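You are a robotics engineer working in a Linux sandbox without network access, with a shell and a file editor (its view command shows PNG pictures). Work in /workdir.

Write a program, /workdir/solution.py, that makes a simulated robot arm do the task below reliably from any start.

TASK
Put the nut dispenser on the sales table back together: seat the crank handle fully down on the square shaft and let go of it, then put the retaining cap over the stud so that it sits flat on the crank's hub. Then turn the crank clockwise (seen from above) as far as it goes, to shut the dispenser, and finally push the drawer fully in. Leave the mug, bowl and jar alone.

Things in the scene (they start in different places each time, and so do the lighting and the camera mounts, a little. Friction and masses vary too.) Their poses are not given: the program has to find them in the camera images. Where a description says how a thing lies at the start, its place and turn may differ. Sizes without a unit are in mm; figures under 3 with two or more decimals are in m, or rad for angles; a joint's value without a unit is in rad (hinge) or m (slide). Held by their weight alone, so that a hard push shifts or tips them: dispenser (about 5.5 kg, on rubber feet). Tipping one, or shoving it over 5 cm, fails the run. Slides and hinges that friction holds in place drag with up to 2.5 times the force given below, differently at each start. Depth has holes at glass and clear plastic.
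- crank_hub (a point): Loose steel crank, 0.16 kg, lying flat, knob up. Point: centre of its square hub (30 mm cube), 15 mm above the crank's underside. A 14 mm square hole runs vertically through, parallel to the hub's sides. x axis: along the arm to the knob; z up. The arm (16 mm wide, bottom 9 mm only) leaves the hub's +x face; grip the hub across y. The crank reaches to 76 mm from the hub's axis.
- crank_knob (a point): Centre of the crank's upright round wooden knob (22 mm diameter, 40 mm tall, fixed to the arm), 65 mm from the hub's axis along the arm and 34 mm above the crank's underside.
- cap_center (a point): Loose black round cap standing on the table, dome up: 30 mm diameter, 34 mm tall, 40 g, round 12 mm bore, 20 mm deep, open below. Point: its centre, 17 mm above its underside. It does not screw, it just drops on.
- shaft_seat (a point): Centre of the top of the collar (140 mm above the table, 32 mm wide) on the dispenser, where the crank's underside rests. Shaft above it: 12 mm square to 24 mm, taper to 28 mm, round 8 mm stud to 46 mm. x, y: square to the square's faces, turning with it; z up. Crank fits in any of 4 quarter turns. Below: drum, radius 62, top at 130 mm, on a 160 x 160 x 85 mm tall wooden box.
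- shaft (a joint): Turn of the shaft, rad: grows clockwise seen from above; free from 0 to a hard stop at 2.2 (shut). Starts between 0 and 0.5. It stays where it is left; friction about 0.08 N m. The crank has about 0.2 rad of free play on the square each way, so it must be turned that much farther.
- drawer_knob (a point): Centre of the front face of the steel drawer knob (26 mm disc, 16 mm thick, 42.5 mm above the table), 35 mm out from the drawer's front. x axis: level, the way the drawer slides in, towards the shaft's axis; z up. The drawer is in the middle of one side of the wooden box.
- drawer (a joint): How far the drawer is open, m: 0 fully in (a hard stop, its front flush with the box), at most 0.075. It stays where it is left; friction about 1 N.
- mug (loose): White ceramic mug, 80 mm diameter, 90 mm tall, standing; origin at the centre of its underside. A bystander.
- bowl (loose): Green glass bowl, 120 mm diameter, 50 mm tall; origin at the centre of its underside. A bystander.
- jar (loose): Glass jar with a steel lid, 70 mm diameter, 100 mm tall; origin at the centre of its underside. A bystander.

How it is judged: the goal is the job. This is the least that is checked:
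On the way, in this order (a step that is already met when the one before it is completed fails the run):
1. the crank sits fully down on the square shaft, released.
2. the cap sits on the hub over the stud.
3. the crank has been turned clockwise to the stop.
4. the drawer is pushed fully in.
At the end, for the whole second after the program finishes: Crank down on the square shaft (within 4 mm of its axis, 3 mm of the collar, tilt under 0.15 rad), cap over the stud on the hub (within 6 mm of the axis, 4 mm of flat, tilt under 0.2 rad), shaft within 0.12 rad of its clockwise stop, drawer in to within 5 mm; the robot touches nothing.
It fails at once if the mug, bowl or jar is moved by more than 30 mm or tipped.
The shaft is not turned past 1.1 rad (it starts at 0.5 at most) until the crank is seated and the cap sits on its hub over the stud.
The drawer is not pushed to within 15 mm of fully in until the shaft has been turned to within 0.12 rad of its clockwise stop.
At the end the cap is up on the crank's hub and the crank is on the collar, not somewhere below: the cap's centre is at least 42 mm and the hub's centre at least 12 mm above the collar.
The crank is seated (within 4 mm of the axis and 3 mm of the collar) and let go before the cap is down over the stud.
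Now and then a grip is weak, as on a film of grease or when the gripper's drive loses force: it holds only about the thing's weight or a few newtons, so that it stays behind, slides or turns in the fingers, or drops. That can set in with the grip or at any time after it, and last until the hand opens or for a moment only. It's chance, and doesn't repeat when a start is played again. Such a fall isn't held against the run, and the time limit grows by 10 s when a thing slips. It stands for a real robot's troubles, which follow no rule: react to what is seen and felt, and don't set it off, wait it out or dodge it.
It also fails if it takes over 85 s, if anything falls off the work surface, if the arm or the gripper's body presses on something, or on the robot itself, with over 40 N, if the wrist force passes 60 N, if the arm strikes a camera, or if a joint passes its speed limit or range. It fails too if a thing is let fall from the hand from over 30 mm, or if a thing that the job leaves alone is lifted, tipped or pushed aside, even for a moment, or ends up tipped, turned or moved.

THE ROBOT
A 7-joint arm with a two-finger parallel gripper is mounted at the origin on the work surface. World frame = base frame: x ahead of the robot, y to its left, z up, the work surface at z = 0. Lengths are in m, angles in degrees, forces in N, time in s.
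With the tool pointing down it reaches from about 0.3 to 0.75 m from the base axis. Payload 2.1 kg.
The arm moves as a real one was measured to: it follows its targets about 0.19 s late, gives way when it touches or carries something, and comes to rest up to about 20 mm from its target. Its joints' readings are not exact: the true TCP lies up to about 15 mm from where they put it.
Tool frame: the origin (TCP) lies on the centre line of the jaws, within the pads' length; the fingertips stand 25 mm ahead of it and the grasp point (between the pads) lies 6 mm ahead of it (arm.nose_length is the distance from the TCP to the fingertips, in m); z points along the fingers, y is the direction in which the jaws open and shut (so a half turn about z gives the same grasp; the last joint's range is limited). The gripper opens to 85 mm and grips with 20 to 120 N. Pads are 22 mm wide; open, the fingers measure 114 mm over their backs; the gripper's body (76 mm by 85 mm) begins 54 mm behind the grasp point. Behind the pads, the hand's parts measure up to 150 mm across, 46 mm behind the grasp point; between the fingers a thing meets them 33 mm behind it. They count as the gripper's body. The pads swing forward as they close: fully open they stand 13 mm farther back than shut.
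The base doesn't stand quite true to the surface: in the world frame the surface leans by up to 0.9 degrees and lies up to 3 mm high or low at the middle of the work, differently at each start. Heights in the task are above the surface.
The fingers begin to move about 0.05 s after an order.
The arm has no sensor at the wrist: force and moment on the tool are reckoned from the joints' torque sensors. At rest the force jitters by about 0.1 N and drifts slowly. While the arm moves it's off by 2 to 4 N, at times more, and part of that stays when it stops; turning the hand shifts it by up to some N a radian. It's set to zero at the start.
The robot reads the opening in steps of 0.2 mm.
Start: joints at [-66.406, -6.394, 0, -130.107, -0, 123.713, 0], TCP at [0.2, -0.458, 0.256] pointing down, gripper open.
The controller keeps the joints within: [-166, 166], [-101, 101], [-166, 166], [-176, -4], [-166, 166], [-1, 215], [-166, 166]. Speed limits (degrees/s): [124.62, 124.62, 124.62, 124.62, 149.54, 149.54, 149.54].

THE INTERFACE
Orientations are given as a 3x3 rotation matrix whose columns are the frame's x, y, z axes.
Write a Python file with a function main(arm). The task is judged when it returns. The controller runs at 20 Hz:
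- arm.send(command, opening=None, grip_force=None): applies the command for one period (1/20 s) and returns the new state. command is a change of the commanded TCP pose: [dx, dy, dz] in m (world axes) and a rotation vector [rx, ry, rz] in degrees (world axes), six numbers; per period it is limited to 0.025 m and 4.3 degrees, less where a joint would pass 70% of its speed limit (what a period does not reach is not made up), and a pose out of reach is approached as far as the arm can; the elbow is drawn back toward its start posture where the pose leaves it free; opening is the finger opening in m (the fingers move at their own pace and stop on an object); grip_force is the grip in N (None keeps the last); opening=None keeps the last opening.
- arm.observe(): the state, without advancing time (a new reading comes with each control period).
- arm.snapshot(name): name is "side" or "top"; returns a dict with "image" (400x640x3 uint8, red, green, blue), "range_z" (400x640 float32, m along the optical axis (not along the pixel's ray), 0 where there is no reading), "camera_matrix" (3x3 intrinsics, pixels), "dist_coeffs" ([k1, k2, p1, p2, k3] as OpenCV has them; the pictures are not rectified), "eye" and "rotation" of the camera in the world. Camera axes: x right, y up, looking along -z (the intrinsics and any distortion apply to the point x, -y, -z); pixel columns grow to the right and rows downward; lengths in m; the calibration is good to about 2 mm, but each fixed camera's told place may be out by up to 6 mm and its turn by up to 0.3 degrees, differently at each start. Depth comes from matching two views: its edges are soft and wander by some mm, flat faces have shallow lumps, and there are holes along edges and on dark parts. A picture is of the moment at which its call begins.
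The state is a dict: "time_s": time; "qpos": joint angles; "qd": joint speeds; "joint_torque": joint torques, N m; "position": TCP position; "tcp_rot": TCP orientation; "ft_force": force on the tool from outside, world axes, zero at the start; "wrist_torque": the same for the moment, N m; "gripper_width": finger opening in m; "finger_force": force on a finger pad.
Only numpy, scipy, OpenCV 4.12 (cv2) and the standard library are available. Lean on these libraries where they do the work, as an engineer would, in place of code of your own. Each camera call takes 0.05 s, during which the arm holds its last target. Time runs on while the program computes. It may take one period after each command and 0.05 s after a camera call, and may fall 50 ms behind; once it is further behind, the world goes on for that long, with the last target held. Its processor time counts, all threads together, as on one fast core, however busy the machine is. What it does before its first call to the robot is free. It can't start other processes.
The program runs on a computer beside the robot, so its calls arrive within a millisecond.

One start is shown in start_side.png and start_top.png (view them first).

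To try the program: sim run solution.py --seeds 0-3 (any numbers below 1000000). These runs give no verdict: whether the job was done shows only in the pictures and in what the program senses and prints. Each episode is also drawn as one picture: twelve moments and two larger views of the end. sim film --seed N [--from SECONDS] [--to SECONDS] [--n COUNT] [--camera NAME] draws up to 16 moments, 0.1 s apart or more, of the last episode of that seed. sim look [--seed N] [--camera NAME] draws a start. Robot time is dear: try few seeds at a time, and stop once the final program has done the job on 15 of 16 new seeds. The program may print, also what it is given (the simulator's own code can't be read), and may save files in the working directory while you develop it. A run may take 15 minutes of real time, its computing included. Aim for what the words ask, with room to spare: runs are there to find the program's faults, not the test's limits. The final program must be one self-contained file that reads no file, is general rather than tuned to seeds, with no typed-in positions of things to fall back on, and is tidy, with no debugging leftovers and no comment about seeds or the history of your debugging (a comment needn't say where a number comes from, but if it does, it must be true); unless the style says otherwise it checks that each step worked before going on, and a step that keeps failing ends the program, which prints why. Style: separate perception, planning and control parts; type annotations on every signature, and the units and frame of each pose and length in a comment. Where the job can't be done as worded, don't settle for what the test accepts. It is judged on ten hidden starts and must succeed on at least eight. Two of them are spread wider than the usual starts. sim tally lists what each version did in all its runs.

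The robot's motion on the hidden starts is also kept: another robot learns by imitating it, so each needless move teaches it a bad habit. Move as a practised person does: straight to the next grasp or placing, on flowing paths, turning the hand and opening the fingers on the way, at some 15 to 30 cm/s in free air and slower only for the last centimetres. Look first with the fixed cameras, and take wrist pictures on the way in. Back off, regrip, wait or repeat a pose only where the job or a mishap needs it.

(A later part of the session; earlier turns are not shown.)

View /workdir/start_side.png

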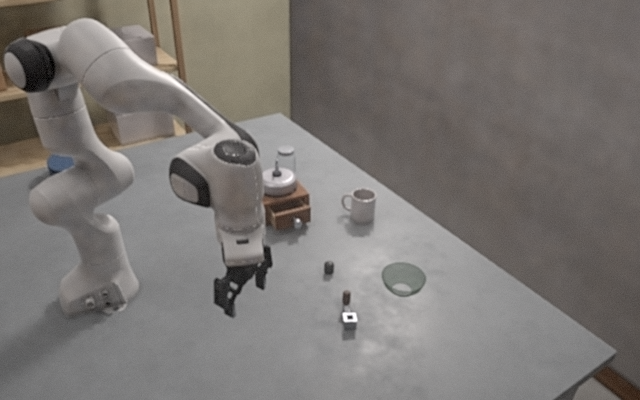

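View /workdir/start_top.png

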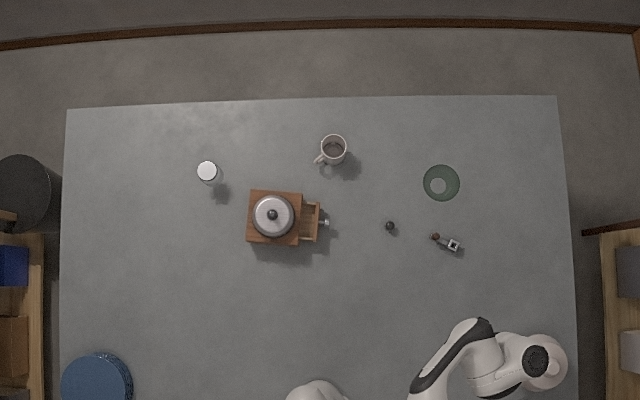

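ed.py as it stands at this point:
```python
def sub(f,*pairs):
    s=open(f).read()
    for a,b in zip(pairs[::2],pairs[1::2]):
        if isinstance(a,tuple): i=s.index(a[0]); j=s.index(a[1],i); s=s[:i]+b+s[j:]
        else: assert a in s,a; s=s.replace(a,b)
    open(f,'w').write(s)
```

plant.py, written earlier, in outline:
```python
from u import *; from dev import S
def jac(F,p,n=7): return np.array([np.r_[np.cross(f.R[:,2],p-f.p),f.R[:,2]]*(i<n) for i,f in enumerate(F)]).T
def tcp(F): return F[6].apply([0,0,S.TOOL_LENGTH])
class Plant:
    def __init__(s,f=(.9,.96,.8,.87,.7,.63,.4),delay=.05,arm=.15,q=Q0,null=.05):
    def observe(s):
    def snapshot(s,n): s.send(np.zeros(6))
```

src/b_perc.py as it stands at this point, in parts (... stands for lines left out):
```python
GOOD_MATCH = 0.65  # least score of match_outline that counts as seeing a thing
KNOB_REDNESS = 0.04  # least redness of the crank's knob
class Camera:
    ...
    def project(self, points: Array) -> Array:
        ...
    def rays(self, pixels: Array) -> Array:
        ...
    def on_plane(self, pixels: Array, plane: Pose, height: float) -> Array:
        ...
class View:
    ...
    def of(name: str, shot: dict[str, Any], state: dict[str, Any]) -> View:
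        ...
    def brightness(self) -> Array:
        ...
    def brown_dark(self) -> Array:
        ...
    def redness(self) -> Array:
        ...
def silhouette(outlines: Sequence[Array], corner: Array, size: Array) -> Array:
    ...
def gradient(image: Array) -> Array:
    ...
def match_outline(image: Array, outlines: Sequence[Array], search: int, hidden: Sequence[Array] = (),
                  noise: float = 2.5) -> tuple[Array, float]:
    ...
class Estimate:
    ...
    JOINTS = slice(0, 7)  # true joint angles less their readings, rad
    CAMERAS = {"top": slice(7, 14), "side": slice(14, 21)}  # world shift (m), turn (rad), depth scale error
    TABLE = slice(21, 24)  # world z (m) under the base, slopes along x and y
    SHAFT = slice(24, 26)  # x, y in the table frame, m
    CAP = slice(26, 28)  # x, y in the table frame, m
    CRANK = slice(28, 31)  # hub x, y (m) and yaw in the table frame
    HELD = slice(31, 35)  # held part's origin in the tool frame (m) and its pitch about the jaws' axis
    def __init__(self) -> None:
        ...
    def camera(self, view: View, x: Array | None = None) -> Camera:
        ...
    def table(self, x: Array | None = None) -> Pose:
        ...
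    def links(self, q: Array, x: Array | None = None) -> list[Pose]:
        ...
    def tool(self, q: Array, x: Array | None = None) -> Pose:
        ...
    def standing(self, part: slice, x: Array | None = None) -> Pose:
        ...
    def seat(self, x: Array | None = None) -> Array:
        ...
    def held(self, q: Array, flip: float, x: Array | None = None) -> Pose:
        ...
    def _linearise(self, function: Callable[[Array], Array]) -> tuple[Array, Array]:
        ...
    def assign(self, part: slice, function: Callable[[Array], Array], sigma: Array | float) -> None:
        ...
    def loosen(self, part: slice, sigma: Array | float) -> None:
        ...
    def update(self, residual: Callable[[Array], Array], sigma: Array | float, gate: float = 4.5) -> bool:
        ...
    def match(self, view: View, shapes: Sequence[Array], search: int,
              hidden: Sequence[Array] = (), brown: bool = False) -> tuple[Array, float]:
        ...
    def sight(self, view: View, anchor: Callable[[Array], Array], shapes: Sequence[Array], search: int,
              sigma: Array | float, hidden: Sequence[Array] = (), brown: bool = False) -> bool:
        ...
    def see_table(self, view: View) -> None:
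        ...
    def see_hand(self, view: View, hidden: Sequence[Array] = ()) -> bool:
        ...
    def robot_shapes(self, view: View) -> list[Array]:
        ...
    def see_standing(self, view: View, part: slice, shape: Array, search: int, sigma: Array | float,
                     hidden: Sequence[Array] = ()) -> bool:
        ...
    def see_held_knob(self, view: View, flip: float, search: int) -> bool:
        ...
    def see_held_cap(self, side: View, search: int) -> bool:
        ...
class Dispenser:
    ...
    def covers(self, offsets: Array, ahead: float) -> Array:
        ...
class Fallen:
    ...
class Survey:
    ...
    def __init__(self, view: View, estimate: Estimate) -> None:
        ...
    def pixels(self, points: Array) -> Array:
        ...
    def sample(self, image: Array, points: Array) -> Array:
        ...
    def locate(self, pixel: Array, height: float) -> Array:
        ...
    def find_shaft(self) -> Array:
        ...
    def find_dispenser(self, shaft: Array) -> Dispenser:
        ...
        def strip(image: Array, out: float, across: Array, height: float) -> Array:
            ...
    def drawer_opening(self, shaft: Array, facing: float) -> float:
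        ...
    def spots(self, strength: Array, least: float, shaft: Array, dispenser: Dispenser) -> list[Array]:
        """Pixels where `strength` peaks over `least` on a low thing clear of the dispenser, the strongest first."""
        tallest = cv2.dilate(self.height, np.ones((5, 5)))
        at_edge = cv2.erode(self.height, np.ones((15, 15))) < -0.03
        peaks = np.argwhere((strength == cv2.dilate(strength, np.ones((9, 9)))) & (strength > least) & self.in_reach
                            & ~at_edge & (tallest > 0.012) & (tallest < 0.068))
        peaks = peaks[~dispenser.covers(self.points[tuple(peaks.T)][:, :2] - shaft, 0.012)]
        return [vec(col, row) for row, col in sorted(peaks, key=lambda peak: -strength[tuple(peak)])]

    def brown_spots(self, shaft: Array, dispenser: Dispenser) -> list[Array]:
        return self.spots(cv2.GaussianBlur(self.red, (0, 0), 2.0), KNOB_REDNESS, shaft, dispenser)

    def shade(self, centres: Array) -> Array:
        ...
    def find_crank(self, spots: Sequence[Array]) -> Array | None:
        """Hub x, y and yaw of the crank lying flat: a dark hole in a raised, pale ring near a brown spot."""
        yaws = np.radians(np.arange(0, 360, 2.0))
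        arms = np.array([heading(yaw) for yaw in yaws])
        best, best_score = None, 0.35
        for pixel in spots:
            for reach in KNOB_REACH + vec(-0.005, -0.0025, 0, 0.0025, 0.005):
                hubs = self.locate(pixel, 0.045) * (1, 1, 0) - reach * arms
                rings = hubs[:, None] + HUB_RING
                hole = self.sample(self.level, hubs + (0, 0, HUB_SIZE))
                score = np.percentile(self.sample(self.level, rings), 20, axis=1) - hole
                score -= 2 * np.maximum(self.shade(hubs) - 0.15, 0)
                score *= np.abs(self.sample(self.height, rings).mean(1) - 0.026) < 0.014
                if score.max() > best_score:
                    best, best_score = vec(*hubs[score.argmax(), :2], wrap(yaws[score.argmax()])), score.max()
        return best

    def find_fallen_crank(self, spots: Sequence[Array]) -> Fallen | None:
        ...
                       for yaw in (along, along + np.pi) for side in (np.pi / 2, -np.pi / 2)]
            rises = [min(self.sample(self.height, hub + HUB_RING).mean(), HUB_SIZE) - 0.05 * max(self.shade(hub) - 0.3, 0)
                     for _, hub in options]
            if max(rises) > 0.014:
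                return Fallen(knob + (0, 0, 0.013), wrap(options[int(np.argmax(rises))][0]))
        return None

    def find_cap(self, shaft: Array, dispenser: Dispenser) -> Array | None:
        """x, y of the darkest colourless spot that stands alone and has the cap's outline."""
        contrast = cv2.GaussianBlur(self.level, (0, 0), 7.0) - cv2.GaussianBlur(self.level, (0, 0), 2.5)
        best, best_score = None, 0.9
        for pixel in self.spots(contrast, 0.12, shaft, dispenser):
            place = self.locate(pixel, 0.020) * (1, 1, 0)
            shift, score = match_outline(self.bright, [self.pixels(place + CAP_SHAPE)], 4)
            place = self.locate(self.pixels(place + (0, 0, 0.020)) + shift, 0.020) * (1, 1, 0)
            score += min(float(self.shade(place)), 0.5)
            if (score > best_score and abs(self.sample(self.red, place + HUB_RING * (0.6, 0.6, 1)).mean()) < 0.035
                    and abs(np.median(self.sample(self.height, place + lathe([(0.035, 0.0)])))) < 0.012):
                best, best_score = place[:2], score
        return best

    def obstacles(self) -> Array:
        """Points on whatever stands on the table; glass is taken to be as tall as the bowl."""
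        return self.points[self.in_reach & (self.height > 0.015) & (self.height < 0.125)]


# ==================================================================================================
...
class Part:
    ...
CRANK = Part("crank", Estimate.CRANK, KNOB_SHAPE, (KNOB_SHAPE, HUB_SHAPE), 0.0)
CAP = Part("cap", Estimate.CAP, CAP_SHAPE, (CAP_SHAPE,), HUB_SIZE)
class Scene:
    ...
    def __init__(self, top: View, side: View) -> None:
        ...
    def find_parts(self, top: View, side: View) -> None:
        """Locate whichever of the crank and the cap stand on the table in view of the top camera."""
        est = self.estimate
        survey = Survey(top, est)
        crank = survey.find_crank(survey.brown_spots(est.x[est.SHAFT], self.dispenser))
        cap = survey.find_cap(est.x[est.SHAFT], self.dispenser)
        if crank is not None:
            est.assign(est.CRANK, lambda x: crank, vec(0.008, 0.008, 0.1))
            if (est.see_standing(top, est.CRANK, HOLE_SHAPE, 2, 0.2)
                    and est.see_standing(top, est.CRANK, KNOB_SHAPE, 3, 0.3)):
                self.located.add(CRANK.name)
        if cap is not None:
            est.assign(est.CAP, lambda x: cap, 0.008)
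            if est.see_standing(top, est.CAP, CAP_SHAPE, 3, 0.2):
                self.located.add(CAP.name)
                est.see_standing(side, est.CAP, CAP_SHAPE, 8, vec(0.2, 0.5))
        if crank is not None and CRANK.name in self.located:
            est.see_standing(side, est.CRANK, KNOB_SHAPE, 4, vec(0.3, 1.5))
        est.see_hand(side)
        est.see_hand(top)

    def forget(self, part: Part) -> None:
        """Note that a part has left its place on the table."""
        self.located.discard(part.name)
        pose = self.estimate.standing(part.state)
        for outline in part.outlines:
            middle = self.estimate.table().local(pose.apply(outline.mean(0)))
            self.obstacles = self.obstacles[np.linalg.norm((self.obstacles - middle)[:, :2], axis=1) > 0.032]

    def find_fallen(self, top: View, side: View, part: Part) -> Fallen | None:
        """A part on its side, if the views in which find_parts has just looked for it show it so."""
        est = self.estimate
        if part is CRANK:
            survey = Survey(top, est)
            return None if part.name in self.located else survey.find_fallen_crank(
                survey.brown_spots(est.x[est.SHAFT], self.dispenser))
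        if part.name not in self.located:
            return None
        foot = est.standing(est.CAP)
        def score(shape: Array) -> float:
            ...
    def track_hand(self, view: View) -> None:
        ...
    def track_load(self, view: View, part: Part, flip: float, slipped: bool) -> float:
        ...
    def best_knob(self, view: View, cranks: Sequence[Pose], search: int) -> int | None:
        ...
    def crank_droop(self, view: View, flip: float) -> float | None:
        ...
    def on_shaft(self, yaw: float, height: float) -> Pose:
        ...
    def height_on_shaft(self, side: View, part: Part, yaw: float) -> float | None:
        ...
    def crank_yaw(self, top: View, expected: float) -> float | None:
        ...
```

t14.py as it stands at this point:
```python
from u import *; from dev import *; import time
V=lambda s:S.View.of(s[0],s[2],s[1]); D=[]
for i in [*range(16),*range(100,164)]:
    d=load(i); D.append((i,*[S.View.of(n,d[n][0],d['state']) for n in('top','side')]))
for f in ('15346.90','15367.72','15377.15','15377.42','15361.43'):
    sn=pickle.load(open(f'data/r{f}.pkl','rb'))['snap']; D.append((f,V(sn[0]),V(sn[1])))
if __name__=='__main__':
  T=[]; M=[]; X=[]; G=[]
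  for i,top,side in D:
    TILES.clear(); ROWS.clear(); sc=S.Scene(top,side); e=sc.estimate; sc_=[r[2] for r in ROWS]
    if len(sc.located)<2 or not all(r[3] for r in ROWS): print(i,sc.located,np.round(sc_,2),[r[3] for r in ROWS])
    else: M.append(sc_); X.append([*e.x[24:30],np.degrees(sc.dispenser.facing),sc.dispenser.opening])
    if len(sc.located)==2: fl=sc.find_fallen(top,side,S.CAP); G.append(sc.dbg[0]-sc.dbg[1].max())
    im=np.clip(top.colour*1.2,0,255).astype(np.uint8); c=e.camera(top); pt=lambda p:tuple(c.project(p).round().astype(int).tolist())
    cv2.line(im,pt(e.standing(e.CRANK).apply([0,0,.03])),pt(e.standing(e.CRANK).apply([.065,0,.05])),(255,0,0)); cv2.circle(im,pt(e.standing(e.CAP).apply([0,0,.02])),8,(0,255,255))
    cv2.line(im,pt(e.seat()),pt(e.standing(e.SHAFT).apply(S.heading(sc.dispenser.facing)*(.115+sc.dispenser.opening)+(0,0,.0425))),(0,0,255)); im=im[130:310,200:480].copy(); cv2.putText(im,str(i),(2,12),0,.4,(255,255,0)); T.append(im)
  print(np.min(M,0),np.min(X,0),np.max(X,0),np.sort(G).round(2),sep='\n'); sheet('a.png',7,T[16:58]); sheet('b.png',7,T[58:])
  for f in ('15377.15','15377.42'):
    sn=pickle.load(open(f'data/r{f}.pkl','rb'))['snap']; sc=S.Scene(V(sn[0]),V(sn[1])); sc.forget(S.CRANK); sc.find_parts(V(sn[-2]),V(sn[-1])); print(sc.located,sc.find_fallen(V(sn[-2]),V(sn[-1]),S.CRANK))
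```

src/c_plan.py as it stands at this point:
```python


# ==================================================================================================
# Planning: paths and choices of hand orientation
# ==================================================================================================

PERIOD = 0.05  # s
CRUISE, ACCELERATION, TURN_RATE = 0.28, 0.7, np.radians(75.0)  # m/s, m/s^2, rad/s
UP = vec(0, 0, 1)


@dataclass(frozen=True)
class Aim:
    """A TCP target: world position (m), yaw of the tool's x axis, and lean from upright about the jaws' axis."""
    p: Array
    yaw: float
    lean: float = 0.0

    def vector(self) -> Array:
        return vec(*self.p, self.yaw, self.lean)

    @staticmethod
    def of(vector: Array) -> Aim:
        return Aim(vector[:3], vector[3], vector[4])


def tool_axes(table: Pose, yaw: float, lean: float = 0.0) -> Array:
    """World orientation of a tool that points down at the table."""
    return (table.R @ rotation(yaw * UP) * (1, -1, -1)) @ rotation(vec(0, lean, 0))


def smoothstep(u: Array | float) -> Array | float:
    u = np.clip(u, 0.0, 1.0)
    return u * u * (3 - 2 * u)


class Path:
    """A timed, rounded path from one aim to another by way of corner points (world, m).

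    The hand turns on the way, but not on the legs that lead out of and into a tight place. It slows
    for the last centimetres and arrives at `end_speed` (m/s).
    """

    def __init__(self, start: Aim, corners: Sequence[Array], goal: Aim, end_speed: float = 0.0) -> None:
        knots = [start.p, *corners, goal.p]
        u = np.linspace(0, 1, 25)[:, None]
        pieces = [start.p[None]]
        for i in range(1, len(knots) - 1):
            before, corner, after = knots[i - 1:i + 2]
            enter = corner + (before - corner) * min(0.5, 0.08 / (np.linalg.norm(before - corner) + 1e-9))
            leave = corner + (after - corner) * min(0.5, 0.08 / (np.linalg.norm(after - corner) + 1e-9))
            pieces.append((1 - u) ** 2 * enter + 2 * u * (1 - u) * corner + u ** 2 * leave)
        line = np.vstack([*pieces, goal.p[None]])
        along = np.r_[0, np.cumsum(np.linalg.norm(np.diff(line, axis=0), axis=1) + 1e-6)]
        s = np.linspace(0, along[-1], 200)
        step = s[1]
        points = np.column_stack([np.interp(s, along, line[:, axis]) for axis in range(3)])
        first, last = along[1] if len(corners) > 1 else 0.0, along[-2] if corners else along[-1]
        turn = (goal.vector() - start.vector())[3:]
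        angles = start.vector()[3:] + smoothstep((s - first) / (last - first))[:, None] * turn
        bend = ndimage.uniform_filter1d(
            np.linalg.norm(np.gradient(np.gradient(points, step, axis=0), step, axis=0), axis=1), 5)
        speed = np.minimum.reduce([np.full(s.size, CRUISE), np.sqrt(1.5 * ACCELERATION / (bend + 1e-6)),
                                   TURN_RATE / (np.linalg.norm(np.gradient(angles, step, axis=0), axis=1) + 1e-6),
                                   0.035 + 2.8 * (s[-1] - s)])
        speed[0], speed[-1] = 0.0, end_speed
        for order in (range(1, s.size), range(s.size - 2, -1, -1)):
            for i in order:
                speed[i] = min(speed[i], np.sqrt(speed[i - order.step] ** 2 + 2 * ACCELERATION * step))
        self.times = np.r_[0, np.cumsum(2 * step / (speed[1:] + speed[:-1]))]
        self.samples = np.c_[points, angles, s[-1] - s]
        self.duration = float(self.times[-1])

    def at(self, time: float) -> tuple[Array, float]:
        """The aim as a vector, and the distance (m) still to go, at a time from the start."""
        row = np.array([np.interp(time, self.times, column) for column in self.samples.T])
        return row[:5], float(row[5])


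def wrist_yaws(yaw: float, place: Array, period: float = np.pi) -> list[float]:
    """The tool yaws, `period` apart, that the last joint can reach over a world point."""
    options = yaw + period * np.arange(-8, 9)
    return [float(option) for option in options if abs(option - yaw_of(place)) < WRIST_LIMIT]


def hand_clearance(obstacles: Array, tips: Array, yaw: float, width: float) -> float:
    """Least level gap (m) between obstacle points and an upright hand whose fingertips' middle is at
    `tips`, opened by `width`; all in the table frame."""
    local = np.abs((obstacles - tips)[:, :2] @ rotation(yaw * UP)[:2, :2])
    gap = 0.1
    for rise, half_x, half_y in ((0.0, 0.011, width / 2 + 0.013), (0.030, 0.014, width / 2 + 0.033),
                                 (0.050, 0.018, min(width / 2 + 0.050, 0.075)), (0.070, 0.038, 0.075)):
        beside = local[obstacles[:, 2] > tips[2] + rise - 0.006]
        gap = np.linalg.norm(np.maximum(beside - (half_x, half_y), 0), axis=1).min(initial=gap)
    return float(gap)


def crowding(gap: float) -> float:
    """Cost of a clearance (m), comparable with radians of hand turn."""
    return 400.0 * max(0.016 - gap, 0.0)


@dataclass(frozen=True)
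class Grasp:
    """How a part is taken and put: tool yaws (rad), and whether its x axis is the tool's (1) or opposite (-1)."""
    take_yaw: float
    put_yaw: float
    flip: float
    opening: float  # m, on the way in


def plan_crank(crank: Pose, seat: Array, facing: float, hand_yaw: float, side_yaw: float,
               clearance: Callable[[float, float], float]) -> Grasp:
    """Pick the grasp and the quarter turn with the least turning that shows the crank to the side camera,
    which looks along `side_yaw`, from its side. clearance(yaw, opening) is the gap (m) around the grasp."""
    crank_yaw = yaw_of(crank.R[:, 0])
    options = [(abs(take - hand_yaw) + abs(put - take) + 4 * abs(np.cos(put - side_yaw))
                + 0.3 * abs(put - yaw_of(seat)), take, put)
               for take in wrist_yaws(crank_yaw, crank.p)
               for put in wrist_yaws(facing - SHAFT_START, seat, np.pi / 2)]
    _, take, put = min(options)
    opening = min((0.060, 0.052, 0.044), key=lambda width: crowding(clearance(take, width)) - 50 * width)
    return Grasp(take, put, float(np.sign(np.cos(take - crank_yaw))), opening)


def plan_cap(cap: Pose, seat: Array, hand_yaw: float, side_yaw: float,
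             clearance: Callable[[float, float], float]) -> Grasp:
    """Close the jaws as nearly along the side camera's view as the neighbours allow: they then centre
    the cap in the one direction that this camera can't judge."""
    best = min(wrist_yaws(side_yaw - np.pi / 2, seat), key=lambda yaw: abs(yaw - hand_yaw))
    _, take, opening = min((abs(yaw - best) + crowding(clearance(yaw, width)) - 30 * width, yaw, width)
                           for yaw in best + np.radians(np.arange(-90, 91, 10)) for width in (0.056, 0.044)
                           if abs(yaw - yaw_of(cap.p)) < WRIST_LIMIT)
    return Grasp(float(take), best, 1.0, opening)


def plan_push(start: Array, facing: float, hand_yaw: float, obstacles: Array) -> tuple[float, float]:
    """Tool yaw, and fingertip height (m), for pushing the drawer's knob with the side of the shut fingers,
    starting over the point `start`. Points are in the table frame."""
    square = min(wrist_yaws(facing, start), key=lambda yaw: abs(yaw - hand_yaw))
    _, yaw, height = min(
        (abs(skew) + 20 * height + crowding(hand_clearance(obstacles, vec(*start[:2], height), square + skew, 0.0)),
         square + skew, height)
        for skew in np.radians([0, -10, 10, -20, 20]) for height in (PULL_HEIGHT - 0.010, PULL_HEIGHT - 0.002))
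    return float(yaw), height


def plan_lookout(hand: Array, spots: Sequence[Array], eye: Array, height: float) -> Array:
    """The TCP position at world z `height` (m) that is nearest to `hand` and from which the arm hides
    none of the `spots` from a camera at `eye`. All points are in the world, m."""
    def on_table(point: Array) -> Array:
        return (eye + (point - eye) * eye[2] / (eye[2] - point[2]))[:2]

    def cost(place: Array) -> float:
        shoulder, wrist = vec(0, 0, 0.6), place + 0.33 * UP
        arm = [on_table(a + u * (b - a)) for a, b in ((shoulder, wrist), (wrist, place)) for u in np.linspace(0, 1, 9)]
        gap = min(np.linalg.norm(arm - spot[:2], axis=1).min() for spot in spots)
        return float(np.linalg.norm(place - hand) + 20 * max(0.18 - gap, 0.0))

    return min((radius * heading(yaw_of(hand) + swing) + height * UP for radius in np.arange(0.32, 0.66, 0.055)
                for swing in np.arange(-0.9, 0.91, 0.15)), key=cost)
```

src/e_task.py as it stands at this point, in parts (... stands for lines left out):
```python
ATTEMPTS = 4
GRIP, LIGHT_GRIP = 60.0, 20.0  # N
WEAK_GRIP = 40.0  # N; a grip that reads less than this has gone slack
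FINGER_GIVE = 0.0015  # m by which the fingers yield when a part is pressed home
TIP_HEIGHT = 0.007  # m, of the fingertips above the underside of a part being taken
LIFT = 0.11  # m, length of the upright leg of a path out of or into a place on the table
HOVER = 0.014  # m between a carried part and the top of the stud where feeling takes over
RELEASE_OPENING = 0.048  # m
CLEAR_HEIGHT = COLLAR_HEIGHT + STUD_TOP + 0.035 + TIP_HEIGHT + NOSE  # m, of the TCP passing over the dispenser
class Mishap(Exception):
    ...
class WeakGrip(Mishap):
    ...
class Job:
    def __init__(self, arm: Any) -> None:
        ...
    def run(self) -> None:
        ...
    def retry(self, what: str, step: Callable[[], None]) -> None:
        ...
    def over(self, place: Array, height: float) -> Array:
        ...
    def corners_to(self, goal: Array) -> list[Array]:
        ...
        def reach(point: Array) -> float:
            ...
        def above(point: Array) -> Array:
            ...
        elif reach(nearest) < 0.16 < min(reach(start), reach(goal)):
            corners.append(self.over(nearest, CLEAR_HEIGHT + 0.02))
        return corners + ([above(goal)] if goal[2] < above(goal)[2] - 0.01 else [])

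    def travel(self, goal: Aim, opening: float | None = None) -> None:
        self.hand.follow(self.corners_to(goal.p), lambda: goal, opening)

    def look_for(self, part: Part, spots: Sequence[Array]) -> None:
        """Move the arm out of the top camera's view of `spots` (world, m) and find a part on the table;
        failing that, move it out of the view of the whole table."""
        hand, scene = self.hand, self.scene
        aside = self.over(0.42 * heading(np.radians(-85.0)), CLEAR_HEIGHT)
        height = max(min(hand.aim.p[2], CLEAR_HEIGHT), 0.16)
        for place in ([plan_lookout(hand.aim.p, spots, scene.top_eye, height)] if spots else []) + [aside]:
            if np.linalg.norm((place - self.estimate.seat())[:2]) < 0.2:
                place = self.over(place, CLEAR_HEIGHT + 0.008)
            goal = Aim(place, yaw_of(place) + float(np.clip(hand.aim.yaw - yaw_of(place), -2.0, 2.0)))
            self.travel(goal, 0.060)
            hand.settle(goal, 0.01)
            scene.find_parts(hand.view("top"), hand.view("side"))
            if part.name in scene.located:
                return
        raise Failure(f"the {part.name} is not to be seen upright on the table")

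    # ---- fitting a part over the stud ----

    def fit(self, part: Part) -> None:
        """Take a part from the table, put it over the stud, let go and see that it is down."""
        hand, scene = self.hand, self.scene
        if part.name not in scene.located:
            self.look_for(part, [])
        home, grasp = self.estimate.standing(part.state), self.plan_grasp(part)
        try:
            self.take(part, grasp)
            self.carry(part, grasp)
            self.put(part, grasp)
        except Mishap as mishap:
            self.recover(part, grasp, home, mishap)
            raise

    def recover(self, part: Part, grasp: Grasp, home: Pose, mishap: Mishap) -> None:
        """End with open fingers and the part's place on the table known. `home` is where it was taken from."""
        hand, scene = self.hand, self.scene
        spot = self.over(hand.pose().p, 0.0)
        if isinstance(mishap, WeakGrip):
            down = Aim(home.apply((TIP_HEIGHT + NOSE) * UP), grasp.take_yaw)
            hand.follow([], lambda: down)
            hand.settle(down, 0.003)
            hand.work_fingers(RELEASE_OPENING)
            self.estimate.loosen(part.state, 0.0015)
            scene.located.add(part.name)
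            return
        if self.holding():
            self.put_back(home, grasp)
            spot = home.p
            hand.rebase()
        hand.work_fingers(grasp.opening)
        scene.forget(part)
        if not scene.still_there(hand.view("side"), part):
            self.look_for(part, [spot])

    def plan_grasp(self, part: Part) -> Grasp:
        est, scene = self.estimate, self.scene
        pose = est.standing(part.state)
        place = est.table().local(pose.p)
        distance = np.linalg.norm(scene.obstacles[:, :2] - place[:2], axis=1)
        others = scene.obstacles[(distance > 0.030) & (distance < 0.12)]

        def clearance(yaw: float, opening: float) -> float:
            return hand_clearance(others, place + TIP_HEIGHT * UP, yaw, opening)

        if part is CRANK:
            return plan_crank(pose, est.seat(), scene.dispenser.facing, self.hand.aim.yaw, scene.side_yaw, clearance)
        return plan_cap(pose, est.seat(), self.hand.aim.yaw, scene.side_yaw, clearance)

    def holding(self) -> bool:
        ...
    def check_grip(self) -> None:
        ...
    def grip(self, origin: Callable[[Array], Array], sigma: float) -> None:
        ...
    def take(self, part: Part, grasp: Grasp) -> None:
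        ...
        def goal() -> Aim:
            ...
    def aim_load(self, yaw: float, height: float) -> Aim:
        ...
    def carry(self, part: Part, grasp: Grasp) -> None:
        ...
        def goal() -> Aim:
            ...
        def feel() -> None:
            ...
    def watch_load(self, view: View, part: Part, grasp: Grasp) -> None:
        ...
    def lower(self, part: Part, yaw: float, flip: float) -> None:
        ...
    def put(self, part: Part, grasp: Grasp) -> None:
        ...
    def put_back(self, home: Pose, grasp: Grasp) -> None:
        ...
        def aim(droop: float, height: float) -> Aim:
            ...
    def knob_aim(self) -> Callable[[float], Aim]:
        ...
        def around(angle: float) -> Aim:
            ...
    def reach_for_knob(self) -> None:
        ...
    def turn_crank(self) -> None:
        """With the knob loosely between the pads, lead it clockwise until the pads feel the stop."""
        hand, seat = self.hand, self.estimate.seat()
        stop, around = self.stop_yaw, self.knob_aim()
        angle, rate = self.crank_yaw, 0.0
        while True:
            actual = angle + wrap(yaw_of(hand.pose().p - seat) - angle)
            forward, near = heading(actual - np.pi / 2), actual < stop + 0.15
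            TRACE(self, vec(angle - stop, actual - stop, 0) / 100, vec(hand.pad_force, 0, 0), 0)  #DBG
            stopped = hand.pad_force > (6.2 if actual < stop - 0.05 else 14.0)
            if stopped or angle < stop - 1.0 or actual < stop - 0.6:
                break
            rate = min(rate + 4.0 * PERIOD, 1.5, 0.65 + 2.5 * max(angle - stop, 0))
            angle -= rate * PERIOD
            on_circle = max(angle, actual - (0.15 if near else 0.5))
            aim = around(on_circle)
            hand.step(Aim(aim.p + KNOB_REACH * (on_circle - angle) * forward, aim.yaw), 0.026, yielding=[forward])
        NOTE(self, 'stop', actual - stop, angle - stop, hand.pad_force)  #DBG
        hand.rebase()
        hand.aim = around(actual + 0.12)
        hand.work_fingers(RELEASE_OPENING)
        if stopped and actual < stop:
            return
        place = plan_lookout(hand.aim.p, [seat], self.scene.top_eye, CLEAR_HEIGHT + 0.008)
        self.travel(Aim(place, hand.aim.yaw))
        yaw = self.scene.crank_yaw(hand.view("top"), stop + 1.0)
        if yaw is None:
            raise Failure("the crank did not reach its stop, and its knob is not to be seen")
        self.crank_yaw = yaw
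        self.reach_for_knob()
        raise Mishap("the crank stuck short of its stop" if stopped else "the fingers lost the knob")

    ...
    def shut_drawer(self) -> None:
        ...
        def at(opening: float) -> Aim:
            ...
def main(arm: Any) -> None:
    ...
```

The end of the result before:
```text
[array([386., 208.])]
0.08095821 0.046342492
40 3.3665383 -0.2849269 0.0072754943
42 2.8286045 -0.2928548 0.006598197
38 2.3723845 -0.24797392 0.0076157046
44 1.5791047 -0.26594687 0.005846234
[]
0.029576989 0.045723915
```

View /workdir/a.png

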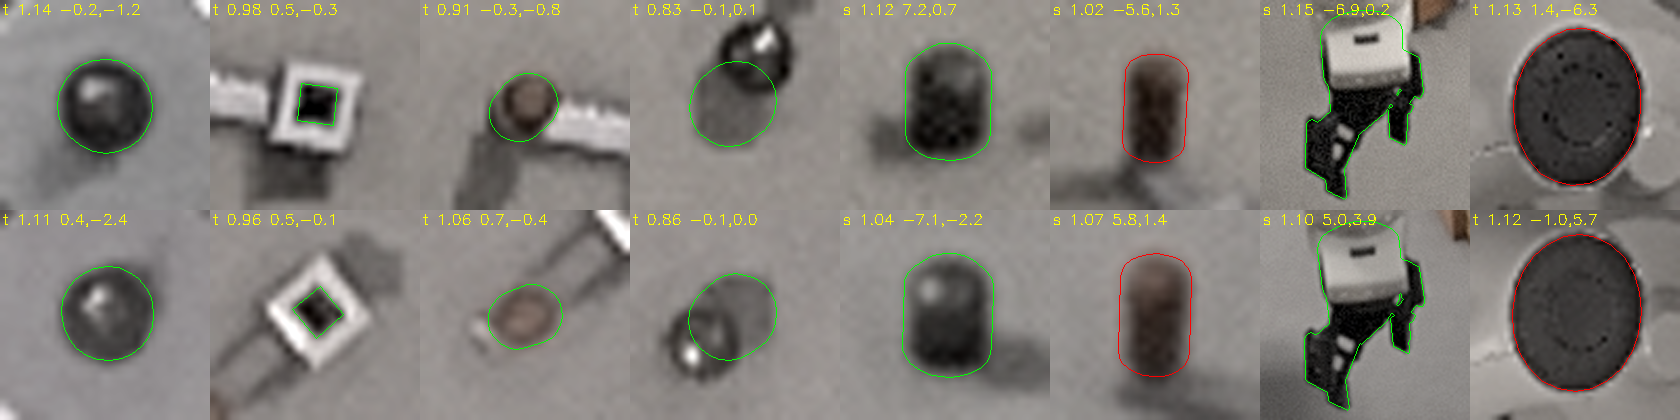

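```bash
cd /workdir; python3 - <<'E'
from ed import sub
sub('src/b_perc.py',
"np.ones((9, 9)))) & (strength","np.ones((5, 5)))) & (strength","& (tallest > 0.012) & (tallest < 0.068)","& (tallest < 0.068)","on a low thing clear of the dispenser, the strongest first","clear of tall things, the strongest first",
"(0, 0), 2.0), KNOB_REDNESS, shaft, dispenser)","(0, 0), 2.0), KNOB_REDNESS / 3, shaft, dispenser)[:5]",
"                score *= np.abs(self.sample(self.height, rings).mean(1) - 0.026) < 0.014\n","                score *= self.sample(self.height, rings).mean(1) < 0.045\n",
"a dark hole in a raised, pale ring","a dark hole in a pale ring","best, best_score = None, 0.35","best, best_score = None, 0.5",
"                if score.max() > best_score:\n","                if score.max() > best_score:\n                    self.dbg = score.max()  #DBG\n",
("    def find_cap","    def obstacles"),'''    def cap_candidates(self, shaft: Array, dispenser: Dispenser) -> list[tuple[float, Array]]:
        """Scores and places of the dark, colourless spots that stand alone and have the cap's outline."""
        matt = cv2.morphologyEx(self.level, cv2.MORPH_OPEN, np.ones((5, 5)))  # without highlights
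        contrast = cv2.GaussianBlur(matt, (0, 0), 7.0) - cv2.GaussianBlur(matt, (0, 0), 2.0)
        found = []
        for pixel in self.spots(contrast, 0.12, shaft, dispenser)[:16]:
            place = self.locate(pixel, 0.020) * (1, 1, 0)
            shift, score = match_outline(self.bright, [self.pixels(place + CAP_SHAPE)], 3, noise=12.0)
            place = self.locate(self.pixels(place + (0, 0, 0.020)) + shift, 0.020) * (1, 1, 0)
            if (abs(self.sample(self.red, place + HUB_RING * (0.6, 0.6, 1)).mean()) < 0.035
                    and abs(np.median(self.sample(self.height, place + lathe([(0.035, 0.0)])))) < 0.015):
                found.append((score + min(float(self.shade(place)), 0.8), place))
        return found

''',
("        crank = survey.find_crank(survey.brown","    def forget"),'''        est.see_hand(side)
        est.see_hand(top)
        crank = survey.find_crank(survey.brown_spots(est.x[est.SHAFT], self.dispenser))
        if crank is not None:
            est.assign(est.CRANK, lambda x: crank, vec(0.008, 0.008, 0.1))
            if (est.see_standing(top, est.CRANK, HOLE_SHAPE, 2, 0.2)
                    and est.see_standing(top, est.CRANK, KNOB_SHAPE, 3, 0.3)):
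                self.located.add(CRANK.name)
                est.see_standing(side, est.CRANK, KNOB_SHAPE, 5, vec(0.3, 1.5))
        caps = []
        for score, place in survey.cap_candidates(est.x[est.SHAFT], self.dispenser):
            _, from_side = est.match(side, [est.table().apply(place + CAP_SHAPE)], 3, est.robot_shapes(side))
            caps.append((score + np.nan_to_num(from_side, nan=0.8), *place[:2]))
        self.dbg2 = [c[0] for c in sorted(caps)[::-1]], sorted(caps)[::-1], getattr(survey, 'dbg', 0)  #DBG
        if caps and max(caps)[0] > 1.75:
            est.assign(est.CAP, lambda x: vec(*max(caps)[1:]), 0.008)
            if est.see_standing(top, est.CAP, CAP_SHAPE, 1, 0.2):
                self.located.add(CAP.name)
                est.see_standing(side, est.CAP, CAP_SHAPE, 5, vec(0.2, 0.5))

''')
sub('t14.py',"    im=np.clip(top","    c=sc.dbg2[1]; o=[x[0] for x in c if np.hypot(x[1]-c[0][1],x[2]-c[0][2])>.004]; Q.append((c[0][0],o[0] if o else 0,sc.dbg2[2]))\n    im=np.clip(top","G=[]","G=[]; Q=[]","  for f in ('15377.15','15377.42'):","  Q=np.array(Q); print(np.sort(Q[:,0])[:8],np.sort(Q[:,1])[-8:],np.sort(Q[:,0]-Q[:,1])[:8],np.sort(Q[:,2])[:8],sep='\\n')\n  for f in ('15377.15','15377.42'):")
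E
python3 t14.py
cat > t16.py <<'E'
from t14 import *; from plant import Plant
S.NOTE=lambda *a:None; out=[]
for i,top,side in D:
    j=S.Job.__new__(S.Job); j.scene=sc=S.Scene(top,side); j.estimate=e=sc.estimate; j.hand=S.Hand(Plant(),e); row=[]
    for part in (S.CRANK,S.CAP):
        g=j.plan_grasp(part); pl=e.table().local(e.standing(part.state).p); d=np.linalg.norm(sc.obstacles[:,:2]-pl[:2],axis=1)
        row+=[S.hand_clearance(sc.obstacles[d>.03],pl+(0,0,.007),g.take_yaw,g.opening)*1e3,g.opening*1e3,np.degrees(g.take_yaw),np.degrees(g.put_yaw)]; sc.forget(part); j.hand.aim=S.Aim(e.seat(),g.put_yaw)
    dp=sc.dispenser; st=S.vec(*e.x[24:26],0)+S.heading(dp.facing)*(.126+dp.opening+.014); o=sc.obstacles[~dp.covers(sc.obstacles[:,:2]-e.x[24:26],.049)]; y,h=S.plan_push(st,dp.facing,-2,o); row+=[S.hand_clearance(o,st+(0,0,h),y,0)*1e3,np.degrees(y-dp.facing),h*1e3]
    if min(row[0],row[4],row[8])<17 or row[1]<60 or row[5]<56 or row[9] or abs(row[6]-row[7])>1: print(i,np.round(row).astype(int))
E
python3 t16.py
```

```text
[0.9261 0.9973 0.9587 0.8233 0.8746 0.7716 0.8129 0.8519]
[   0.4427   -0.0295    0.4987   -0.3643    0.3134   -0.4471 -105.        0.04  ]
[  0.7013   0.2701   0.697   -0.0773   0.6734  -0.1574 -73.       0.068 ]
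[-0.05 -0.01  0.05  0.05  0.08  0.09  0.09  0.13  0.13  0.13  0.15  0.15  0.15  0.15  0.16  0.16  0.16  0.16  0.17  0.17  0.17  0.17  0.18  0.18  0.18  0.18  0.18  0.18
  0.18  0.19  0.19  0.19  0.2   0.2   0.2   0.21  0.21  0.21  0.21  0.21  0.21  0.22  0.22  0.22  0.22  0.22  0.22  0.23  0.23  0.23  0.23  0.23  0.23  0.24  0.24  0.24
  0.24  0.24  0.25  0.25  0.25  0.25  0.25  0.26  0.26  0.26  0.26  0.27  0.27  0.27  0.27  0.27  0.28  0.28  0.28  0.28  0.28  0.29  0.29  0.3   0.3   0.3   0.3   0.32
  0.34]
[2.2254 2.3429 2.3863 2.4555 2.4765 2.484  2.4864 2.489 ]
[1.8413 1.848  1.8624 1.8864 1.9075 1.9807 2.035  2.0985]
[0.4618 0.5475 0.6693 0.717  0.7439 0.7823 0.7969 0.819 ]
[0.9038 0.9156 1.0896 1.2164 1.288  1.3252 1.4087 1.4165]
{'cap'} Fallen(grip=array([ 0.4888, -0.1855,  0.013 ]), up_yaw=-1.3635616137229274)
{'cap'} Fallen(grip=array([ 0.5623, -0.3393,  0.013 ]), up_yaw=-1.3779017889443566)
0 [ 44  60  12 -29  23  56 -49 -29 100   0  32]
7 [ 42  60  -4  -5  19  56  -2 -22 100   0  32]
14 [ 16  44 -99  -2 100  56 -26 -26  79   0  32]
104 [  6  44  36 -25 100  56 -29 -29  68   0  32]
105 [  21   60 -128  -13   21   56  -67  -27   74    0   32]
106 [ 16  60  -9 -14  74  56 -29 -29  68   0  32]
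108 [ 18  44  36 -18 100  56 -26 -26 100   0  32]
117 [ 41  60 -91 -17  23  56 -13 -33 100   0  32]
118 [ 36  60 -96 -23  17  56 -32 -32  64   0  32]
119 [  1  60 -21 -25  22  56 -61 -31 100   0  32]
122 [  15   44 -111  -23   70   56  -30  -30  100    0   32]
125 [ 43  60 -95 -22  18  56 -61 -31  45   0  32]
126 [ 11  44  36  -2  23  56   2 -28  82   0  32]
127 [ 42  60 -66  -2  16  56 -71 -31  90   0  32]
128 [  14   60 -105  -17   45   56  -33  -33  100    0   32]
129 [ 27  60 -48  -1  22  56   6 -24 100   0  32]
133 [ 41  60 -68 -11  18  56 -60 -30  67   0  32]
135 [ 40  60  16   2  16  56 -33 -33 100   0  32]
136 [ 21  60 -53 -18  16  56 -42 -32 100   0  32]
144 [ 10  44 -84 -26  37  56 -28 -28 100   0  32]
148 [ 35  60 -61  -9  13  44 -26 -26 100   0  32]
149 [ 42  60 -20  -8  21  56 -52 -32  74   0  32]
152 [ 13  60  21 -12  58  56 -27 -27 100   0  32]
157 [ 44  60 -45 -22  19  56 -18 -28 100   0  32]
163 [ 14  44 -90  -3  44  56 -31 -31 100   0  32]
15361.43 [  38   60 -129  -17   19   56  -49  -29  100    0   32]
```

```bash
cd /workdir; sed -i 's/max(caps)\[0\] > 1.75/max(caps)[0] > 2.0/' src/b_perc.py; cat > t17.py <<'E'
from t14 import *; from plant import Plant
S.NOTE=lambda *a:None; T=[]
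for i,top,side in D:
  if i in (104,119,126,144,148,152,128,14):
    j=S.Job.__new__(S.Job); j.scene=sc=S.Scene(top,side); j.estimate=e=sc.estimate; j.hand=S.Hand(Plant(),e); part=S.CAP if i==148 else S.CRANK; g=j.plan_grasp(part); c=e.camera(top); P=e.standing(part.state); u=c.project(P.p).round()
    im=cv2.resize(np.clip(cv2.getRectSubPix(top.colour,(71,71),tuple(u))*1.3,0,255).astype(np.uint8),None,fx=6,fy=6); f=lambda p:((c.project(p)-u+35.5)*6).astype(np.int32)
    for p,h in zip(f(e.table().apply(sc.obstacles)),sc.obstacles[:,2]): cv2.circle(im,tuple(p.tolist()),1,(255,0,0) if h>.035 else (255,255,0),-1)
    tool=S.Pose(P.apply([0,0,.032]),S.tool_axes(e.table(),g.take_yaw))
    for s in S.gripper_shapes(g.opening)[2:]: cv2.polylines(im,[cv2.convexHull(f(tool.apply(s)))],True,(0,255,255))
    cv2.putText(im,str(i),(2,14),0,.6,(255,255,255)); T.append(im)
sheet('a.png',4,T)
E
python3 t17.py
```

View /workdir/a.png

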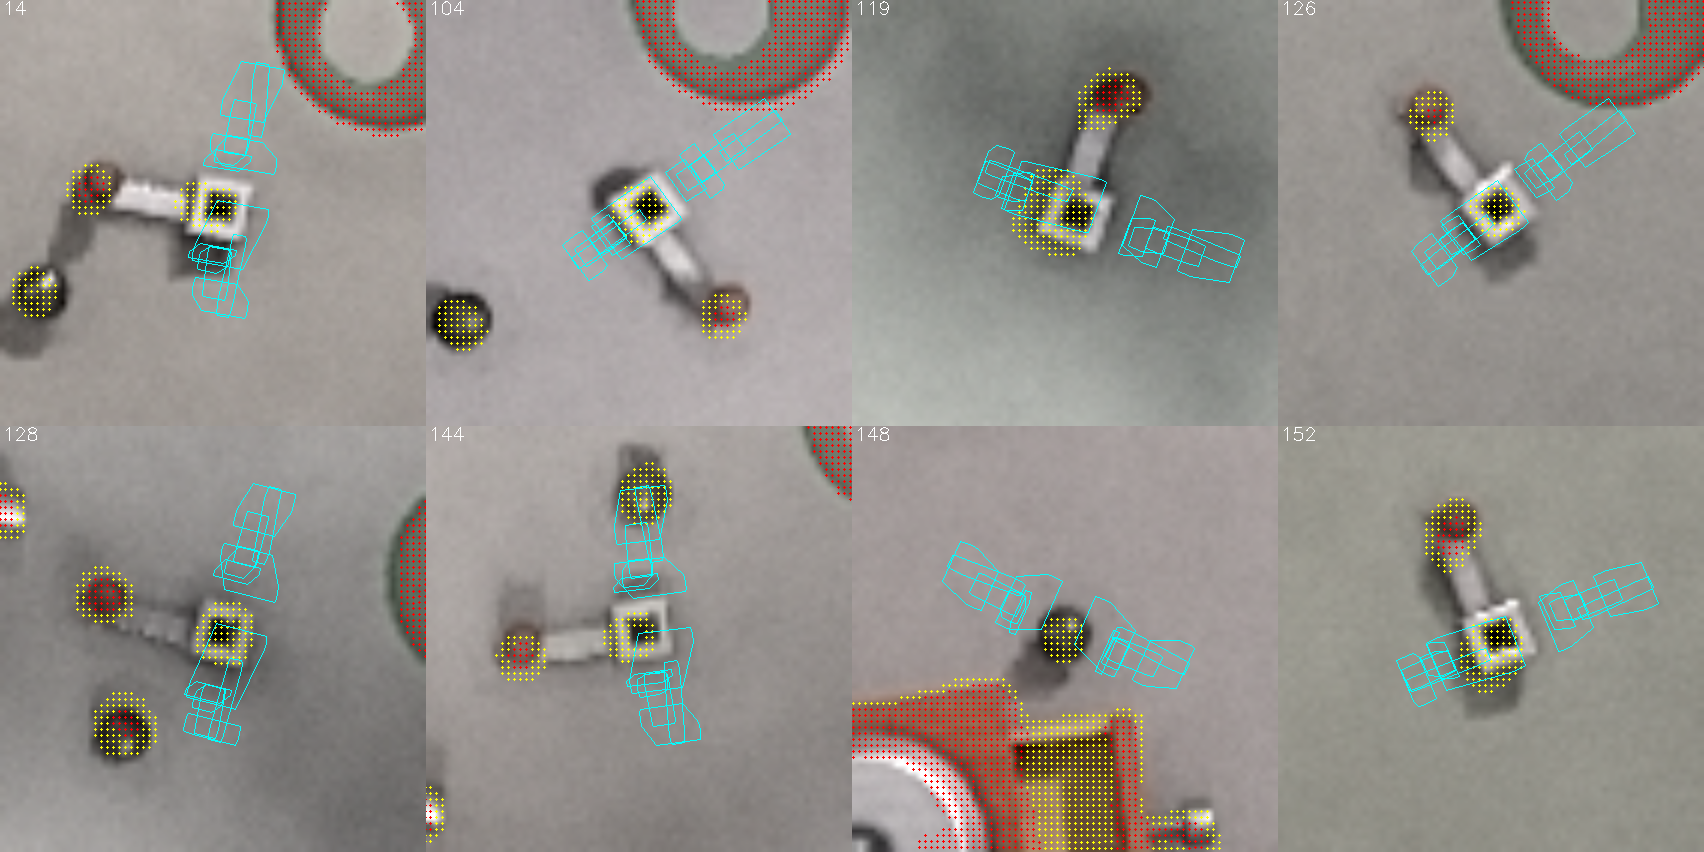

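```bash
cd /workdir; python3 - <<'E'
from ed import sub
sub('src/c_plan.py',("((0.0, 0.011, width","        beside"),'''((0.0, 0.011, width / 2 + 0.011), (0.030, 0.014, width / 2 + 0.018),
                                 (0.042, 0.018, width / 2 + 0.035), (0.070, 0.038, 0.075)):
''',
"def plan_push(",'''def plan_righting(fallen: Fallen, hand_yaw: float, obstacles: Array) -> tuple[Grasp, Array]:
    """How to take a fallen part, its up direction along `flip` times the tool's x, and where (table frame, m)
    there is room to lean the hand over sideways and so stand the part up."""
    take = min(wrist_yaws(fallen.up_yaw, fallen.grip), key=lambda yaw: abs(yaw - hand_yaw))
    flip = float(np.sign(np.cos(take - fallen.up_yaw)))
    others = obstacles[np.linalg.norm((obstacles - fallen.grip)[:, :2], axis=1) > 0.03]

    def cost(spot: Array, yaw: float) -> float:
        local = (others - spot)[:, :2] @ rotation(yaw * UP)[:2, :2] * (flip, 1)
        gap = (np.abs(local + (0.12, 0)) - (0.18, 0.10)).max(1).min(initial=0.1)
        return 8 * float(np.linalg.norm(spot - fallen.grip)) + abs(yaw - take) + crowding(gap)

    spot, put = min(((radius * heading(azimuth), azimuth + side) for radius in (0.42, 0.47, 0.52, 0.57)
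                     for azimuth in np.radians(np.arange(-55, 41, 6)) for side in (np.pi / 2, -np.pi / 2)),
                    key=lambda option: cost(*option))
    return Grasp(take, float(put), flip, 0.050), spot


def plan_push(''')
sub('src/e_task.py',"distance > 0.030","distance > 0.035",
("    def look_for","    # ---- fitting"),'''    def look_for(self, part: Part, spot: Array | None) -> None:
        """Move the arm out of the top camera's view of a spot (world, m), or else of the whole table, and
        locate a part on the table. A part found on its side is stood up."""
        hand, scene = self.hand, self.scene
        for _ in range(ATTEMPTS + 1):
            if spot is None:
                place = self.over(0.42 * heading(np.radians(-85.0)), CLEAR_HEIGHT)
            else:
                place = plan_lookout(hand.aim.p, spot, scene.top_eye, float(np.clip(hand.aim.p[2], 0.16, CLEAR_HEIGHT)))
            if np.linalg.norm((place - self.estimate.seat())[:2]) < 0.2:
                place = self.over(place, CLEAR_HEIGHT + 0.008)
            goal = Aim(place, yaw_of(place) + float(np.clip(hand.aim.yaw - yaw_of(place), -2.0, 2.0)))
            self.travel(goal, 0.060)
            hand.settle(goal, 0.01)
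            top, side = hand.view("top"), hand.view("side")
            scene.find_parts(top, side)
            fallen = scene.find_fallen(top, side, part)
            NOTE(self, 'look', scene.located, fallen, getattr(scene, 'dbg', None))  #DBG
            if fallen is not None:
                print(f"At {hand.time:.1f} s the {part.name} lies on its side; standing it up.")
                scene.located.discard(part.name)
                spot = self.stand_up(fallen)
            elif part.name in scene.located:
                return
            elif spot is None:
                break
            else:
                spot = None
        raise Failure(f"the {part.name} is not to be found upright on the table")

    def stand_up(self, fallen: Fallen) -> Array:
        """Take a fallen part across its round piece, lean the hand until the part is nearly upright, and let it
        settle on the table. Returns where (world, m) to look for it."""
        hand, table = self.hand, self.estimate.table()
        grasp, spot = plan_righting(fallen, hand.aim.yaw, self.scene.obstacles)

        def aim(middle: Array, yaw: float, lean: float) -> Aim:
            """Puts the point 9 mm behind the fingertips at `middle` (table frame, m)."""
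            return Aim(table.apply(middle) - (NOSE - 0.009) * tool_axes(table, yaw, lean)[:, 2], yaw, lean)

        down = aim(fallen.grip + 0.002 * UP, grasp.take_yaw, -grasp.flip * np.radians(12.0))
        self.travel(down, grasp.opening)
        hand.settle(down, 0.002)
        hand.work_fingers(0.0, GRIP)
        if hand.width < 0.015:
            hand.work_fingers(grasp.opening)
            return table.apply(fallen.grip)
        lean = grasp.flip * np.radians(56.0)
        self.travel(aim(spot + 0.055 * UP, grasp.put_yaw, lean))
        self.touch_down(0.042)
        hand.work_fingers(grasp.opening)
        return table.apply(spot)

    def touch_down(self, travel: float) -> None:
        """Sink until the table is felt, by `travel` (m) at most."""
        hand, start = self.hand, self.hand.aim
        for step, depth in enumerate(np.arange(0.0, travel, 0.03 * PERIOD)):
            if step <= 5:
                zero = hand.force(3)
            elif (hand.force() - zero)[2] > 3.5:
                break
            hand.step(Aim(start.p - depth * UP, start.yaw, start.lean), yielding=[UP])
        NOTE(self, 'touch', depth, hand.pose().p, hand.width)  #DBG
        hand.rebase()

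''',"self.look_for(part, [])","self.look_for(part, None)",
'''        if not scene.still_there(hand.view("side"), part):
            self.look_for(part, [spot])''',"        self.look_for(part, spot)","hand.aim.p, [seat], self","hand.aim.p, seat, self","self.scene.crank_yaw(hand.view(\"top\"), stop + 1.0)","self.scene.crank_yaw(hand.view(\"top\"), stop + 1.0)")
sub('src/c_plan.py',"spots: Sequence[Array], eye","spot: Array, eye","the arm hides\n    none of the `spots` from","the arm does not\n    hide a `spot` from","gap = min(np.linalg.norm(arm - spot[:2], axis=1).min() for spot in spots)","gap = np.linalg.norm(arm - spot[:2], axis=1).min()")
E
cat > t18.py <<'E'
from t14 import *; from plant import Plant
S.NOTE=lambda *a:None; rng=np.random.default_rng(0)
for i,top,side in D[:10]:
    j=S.Job.__new__(S.Job); j.scene=sc=S.Scene(top,side); j.estimate=e=sc.estimate; P=Plant(delay=.07); j.hand=S.Hand(P,e); L=[]
    S.LOG=lambda h,tr,err:L.append([*np.degrees(h.q),min(s[:,2].min() for s in S.arm_shapes(e.links(h.q))[:4]),np.linalg.norm(err[:3]),*abs(np.degrees(P.v))])
    sc.forget(S.CRANK); f=S.Fallen(S.vec(*e.x[28:30],.013),rng.uniform(-3.14,3.14)); sp=j.stand_up(f); j.travel(S.Aim(sp+(0,0,.16),S.yaw_of(sp))); L=np.array(L); print(f.grip[:2].round(2),sp[:2].round(2),L[:,:7].min(0).round(),L[:,:7].max(0).round(),L[:,7].min().round(3),L[:,8].max().round(3),L[:,9:].max().round(),round(P.t,1))
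E
python3 t18.py
```

```text
[ 0.46 -0.4 ] [ 0.49 -0.17] [ -66.   -6.  -10. -132.  -19.  110.    0.] [ -28.   39.   20. -109.   47.  144.  108.] 0.024 0.01 126.0 8.1
[ 0.52 -0.38] [ 0.36 -0.22] [ -66.   -9.   -1. -160.  -77.  107.    0.] [-11.  42.  13. -94.   4. 167. 161.] 0.068 0.013 247.0 8.8
[ 0.5  -0.41] [ 0.34 -0.32] [ -66.   -6.    0. -141.  -61.  105.  -60.] [ -30.   37.   25. -111.    3.  153.    1.] 0.024 0.01 69.0 8.2
[ 0.37 -0.26] [ 0.38 -0.28] [ -71.  -11.    0. -153.  -62.  104.  -71.] [ -26.   34.   34. -119.   30.  174.    1.] 0.022 0.012 110.0 8.0
[ 0.53 -0.22] [ 0.49 -0.17] [ -66.   -7.    0. -139.  -32.  111.    0.] [ -25.   39.   21. -109.   46.  158.   72.] 0.031 0.012 82.0 8.4
[ 0.44 -0.41] [ 0.41 -0.09] [ -66.  -11.    0. -152.   -6.  109.  -11.] [ -37.   31.   24. -119.   48.  168.   33.] 0.018 0.011 74.0 8.4
[ 0.43 -0.39] [0.37 0.2 ] [ -66.  -15.  -11. -152.  -70.   93.  -34.] [  19.   34.   56. -117.   13.  145.  118.] 0.03 0.01 122.0 11.0
[ 0.44 -0.43] [ 0.52 -0.24] [ -66.   -6.   -8. -131.  -23.  109.    0.] [-34.  44.  16. -97.  46. 155.  75.] 0.025 0.013 93.0 7.9
[ 0.5  -0.24] [ 0.52 -0.24] [ -95.   -7.    0. -137.  -24.  120. -129.] [ -40.   58.   57. -107.   33.  169.    4.] 0.068 0.017 151.0 8.4
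[ 0.41 -0.34] [ 0.34 -0.39] [ -66.   -6.    0. -141.  -59.  103.  -35.] [ -32.   38.   18. -108.    1.  172.    3.] 0.025 0.014 101.0 8.0
```

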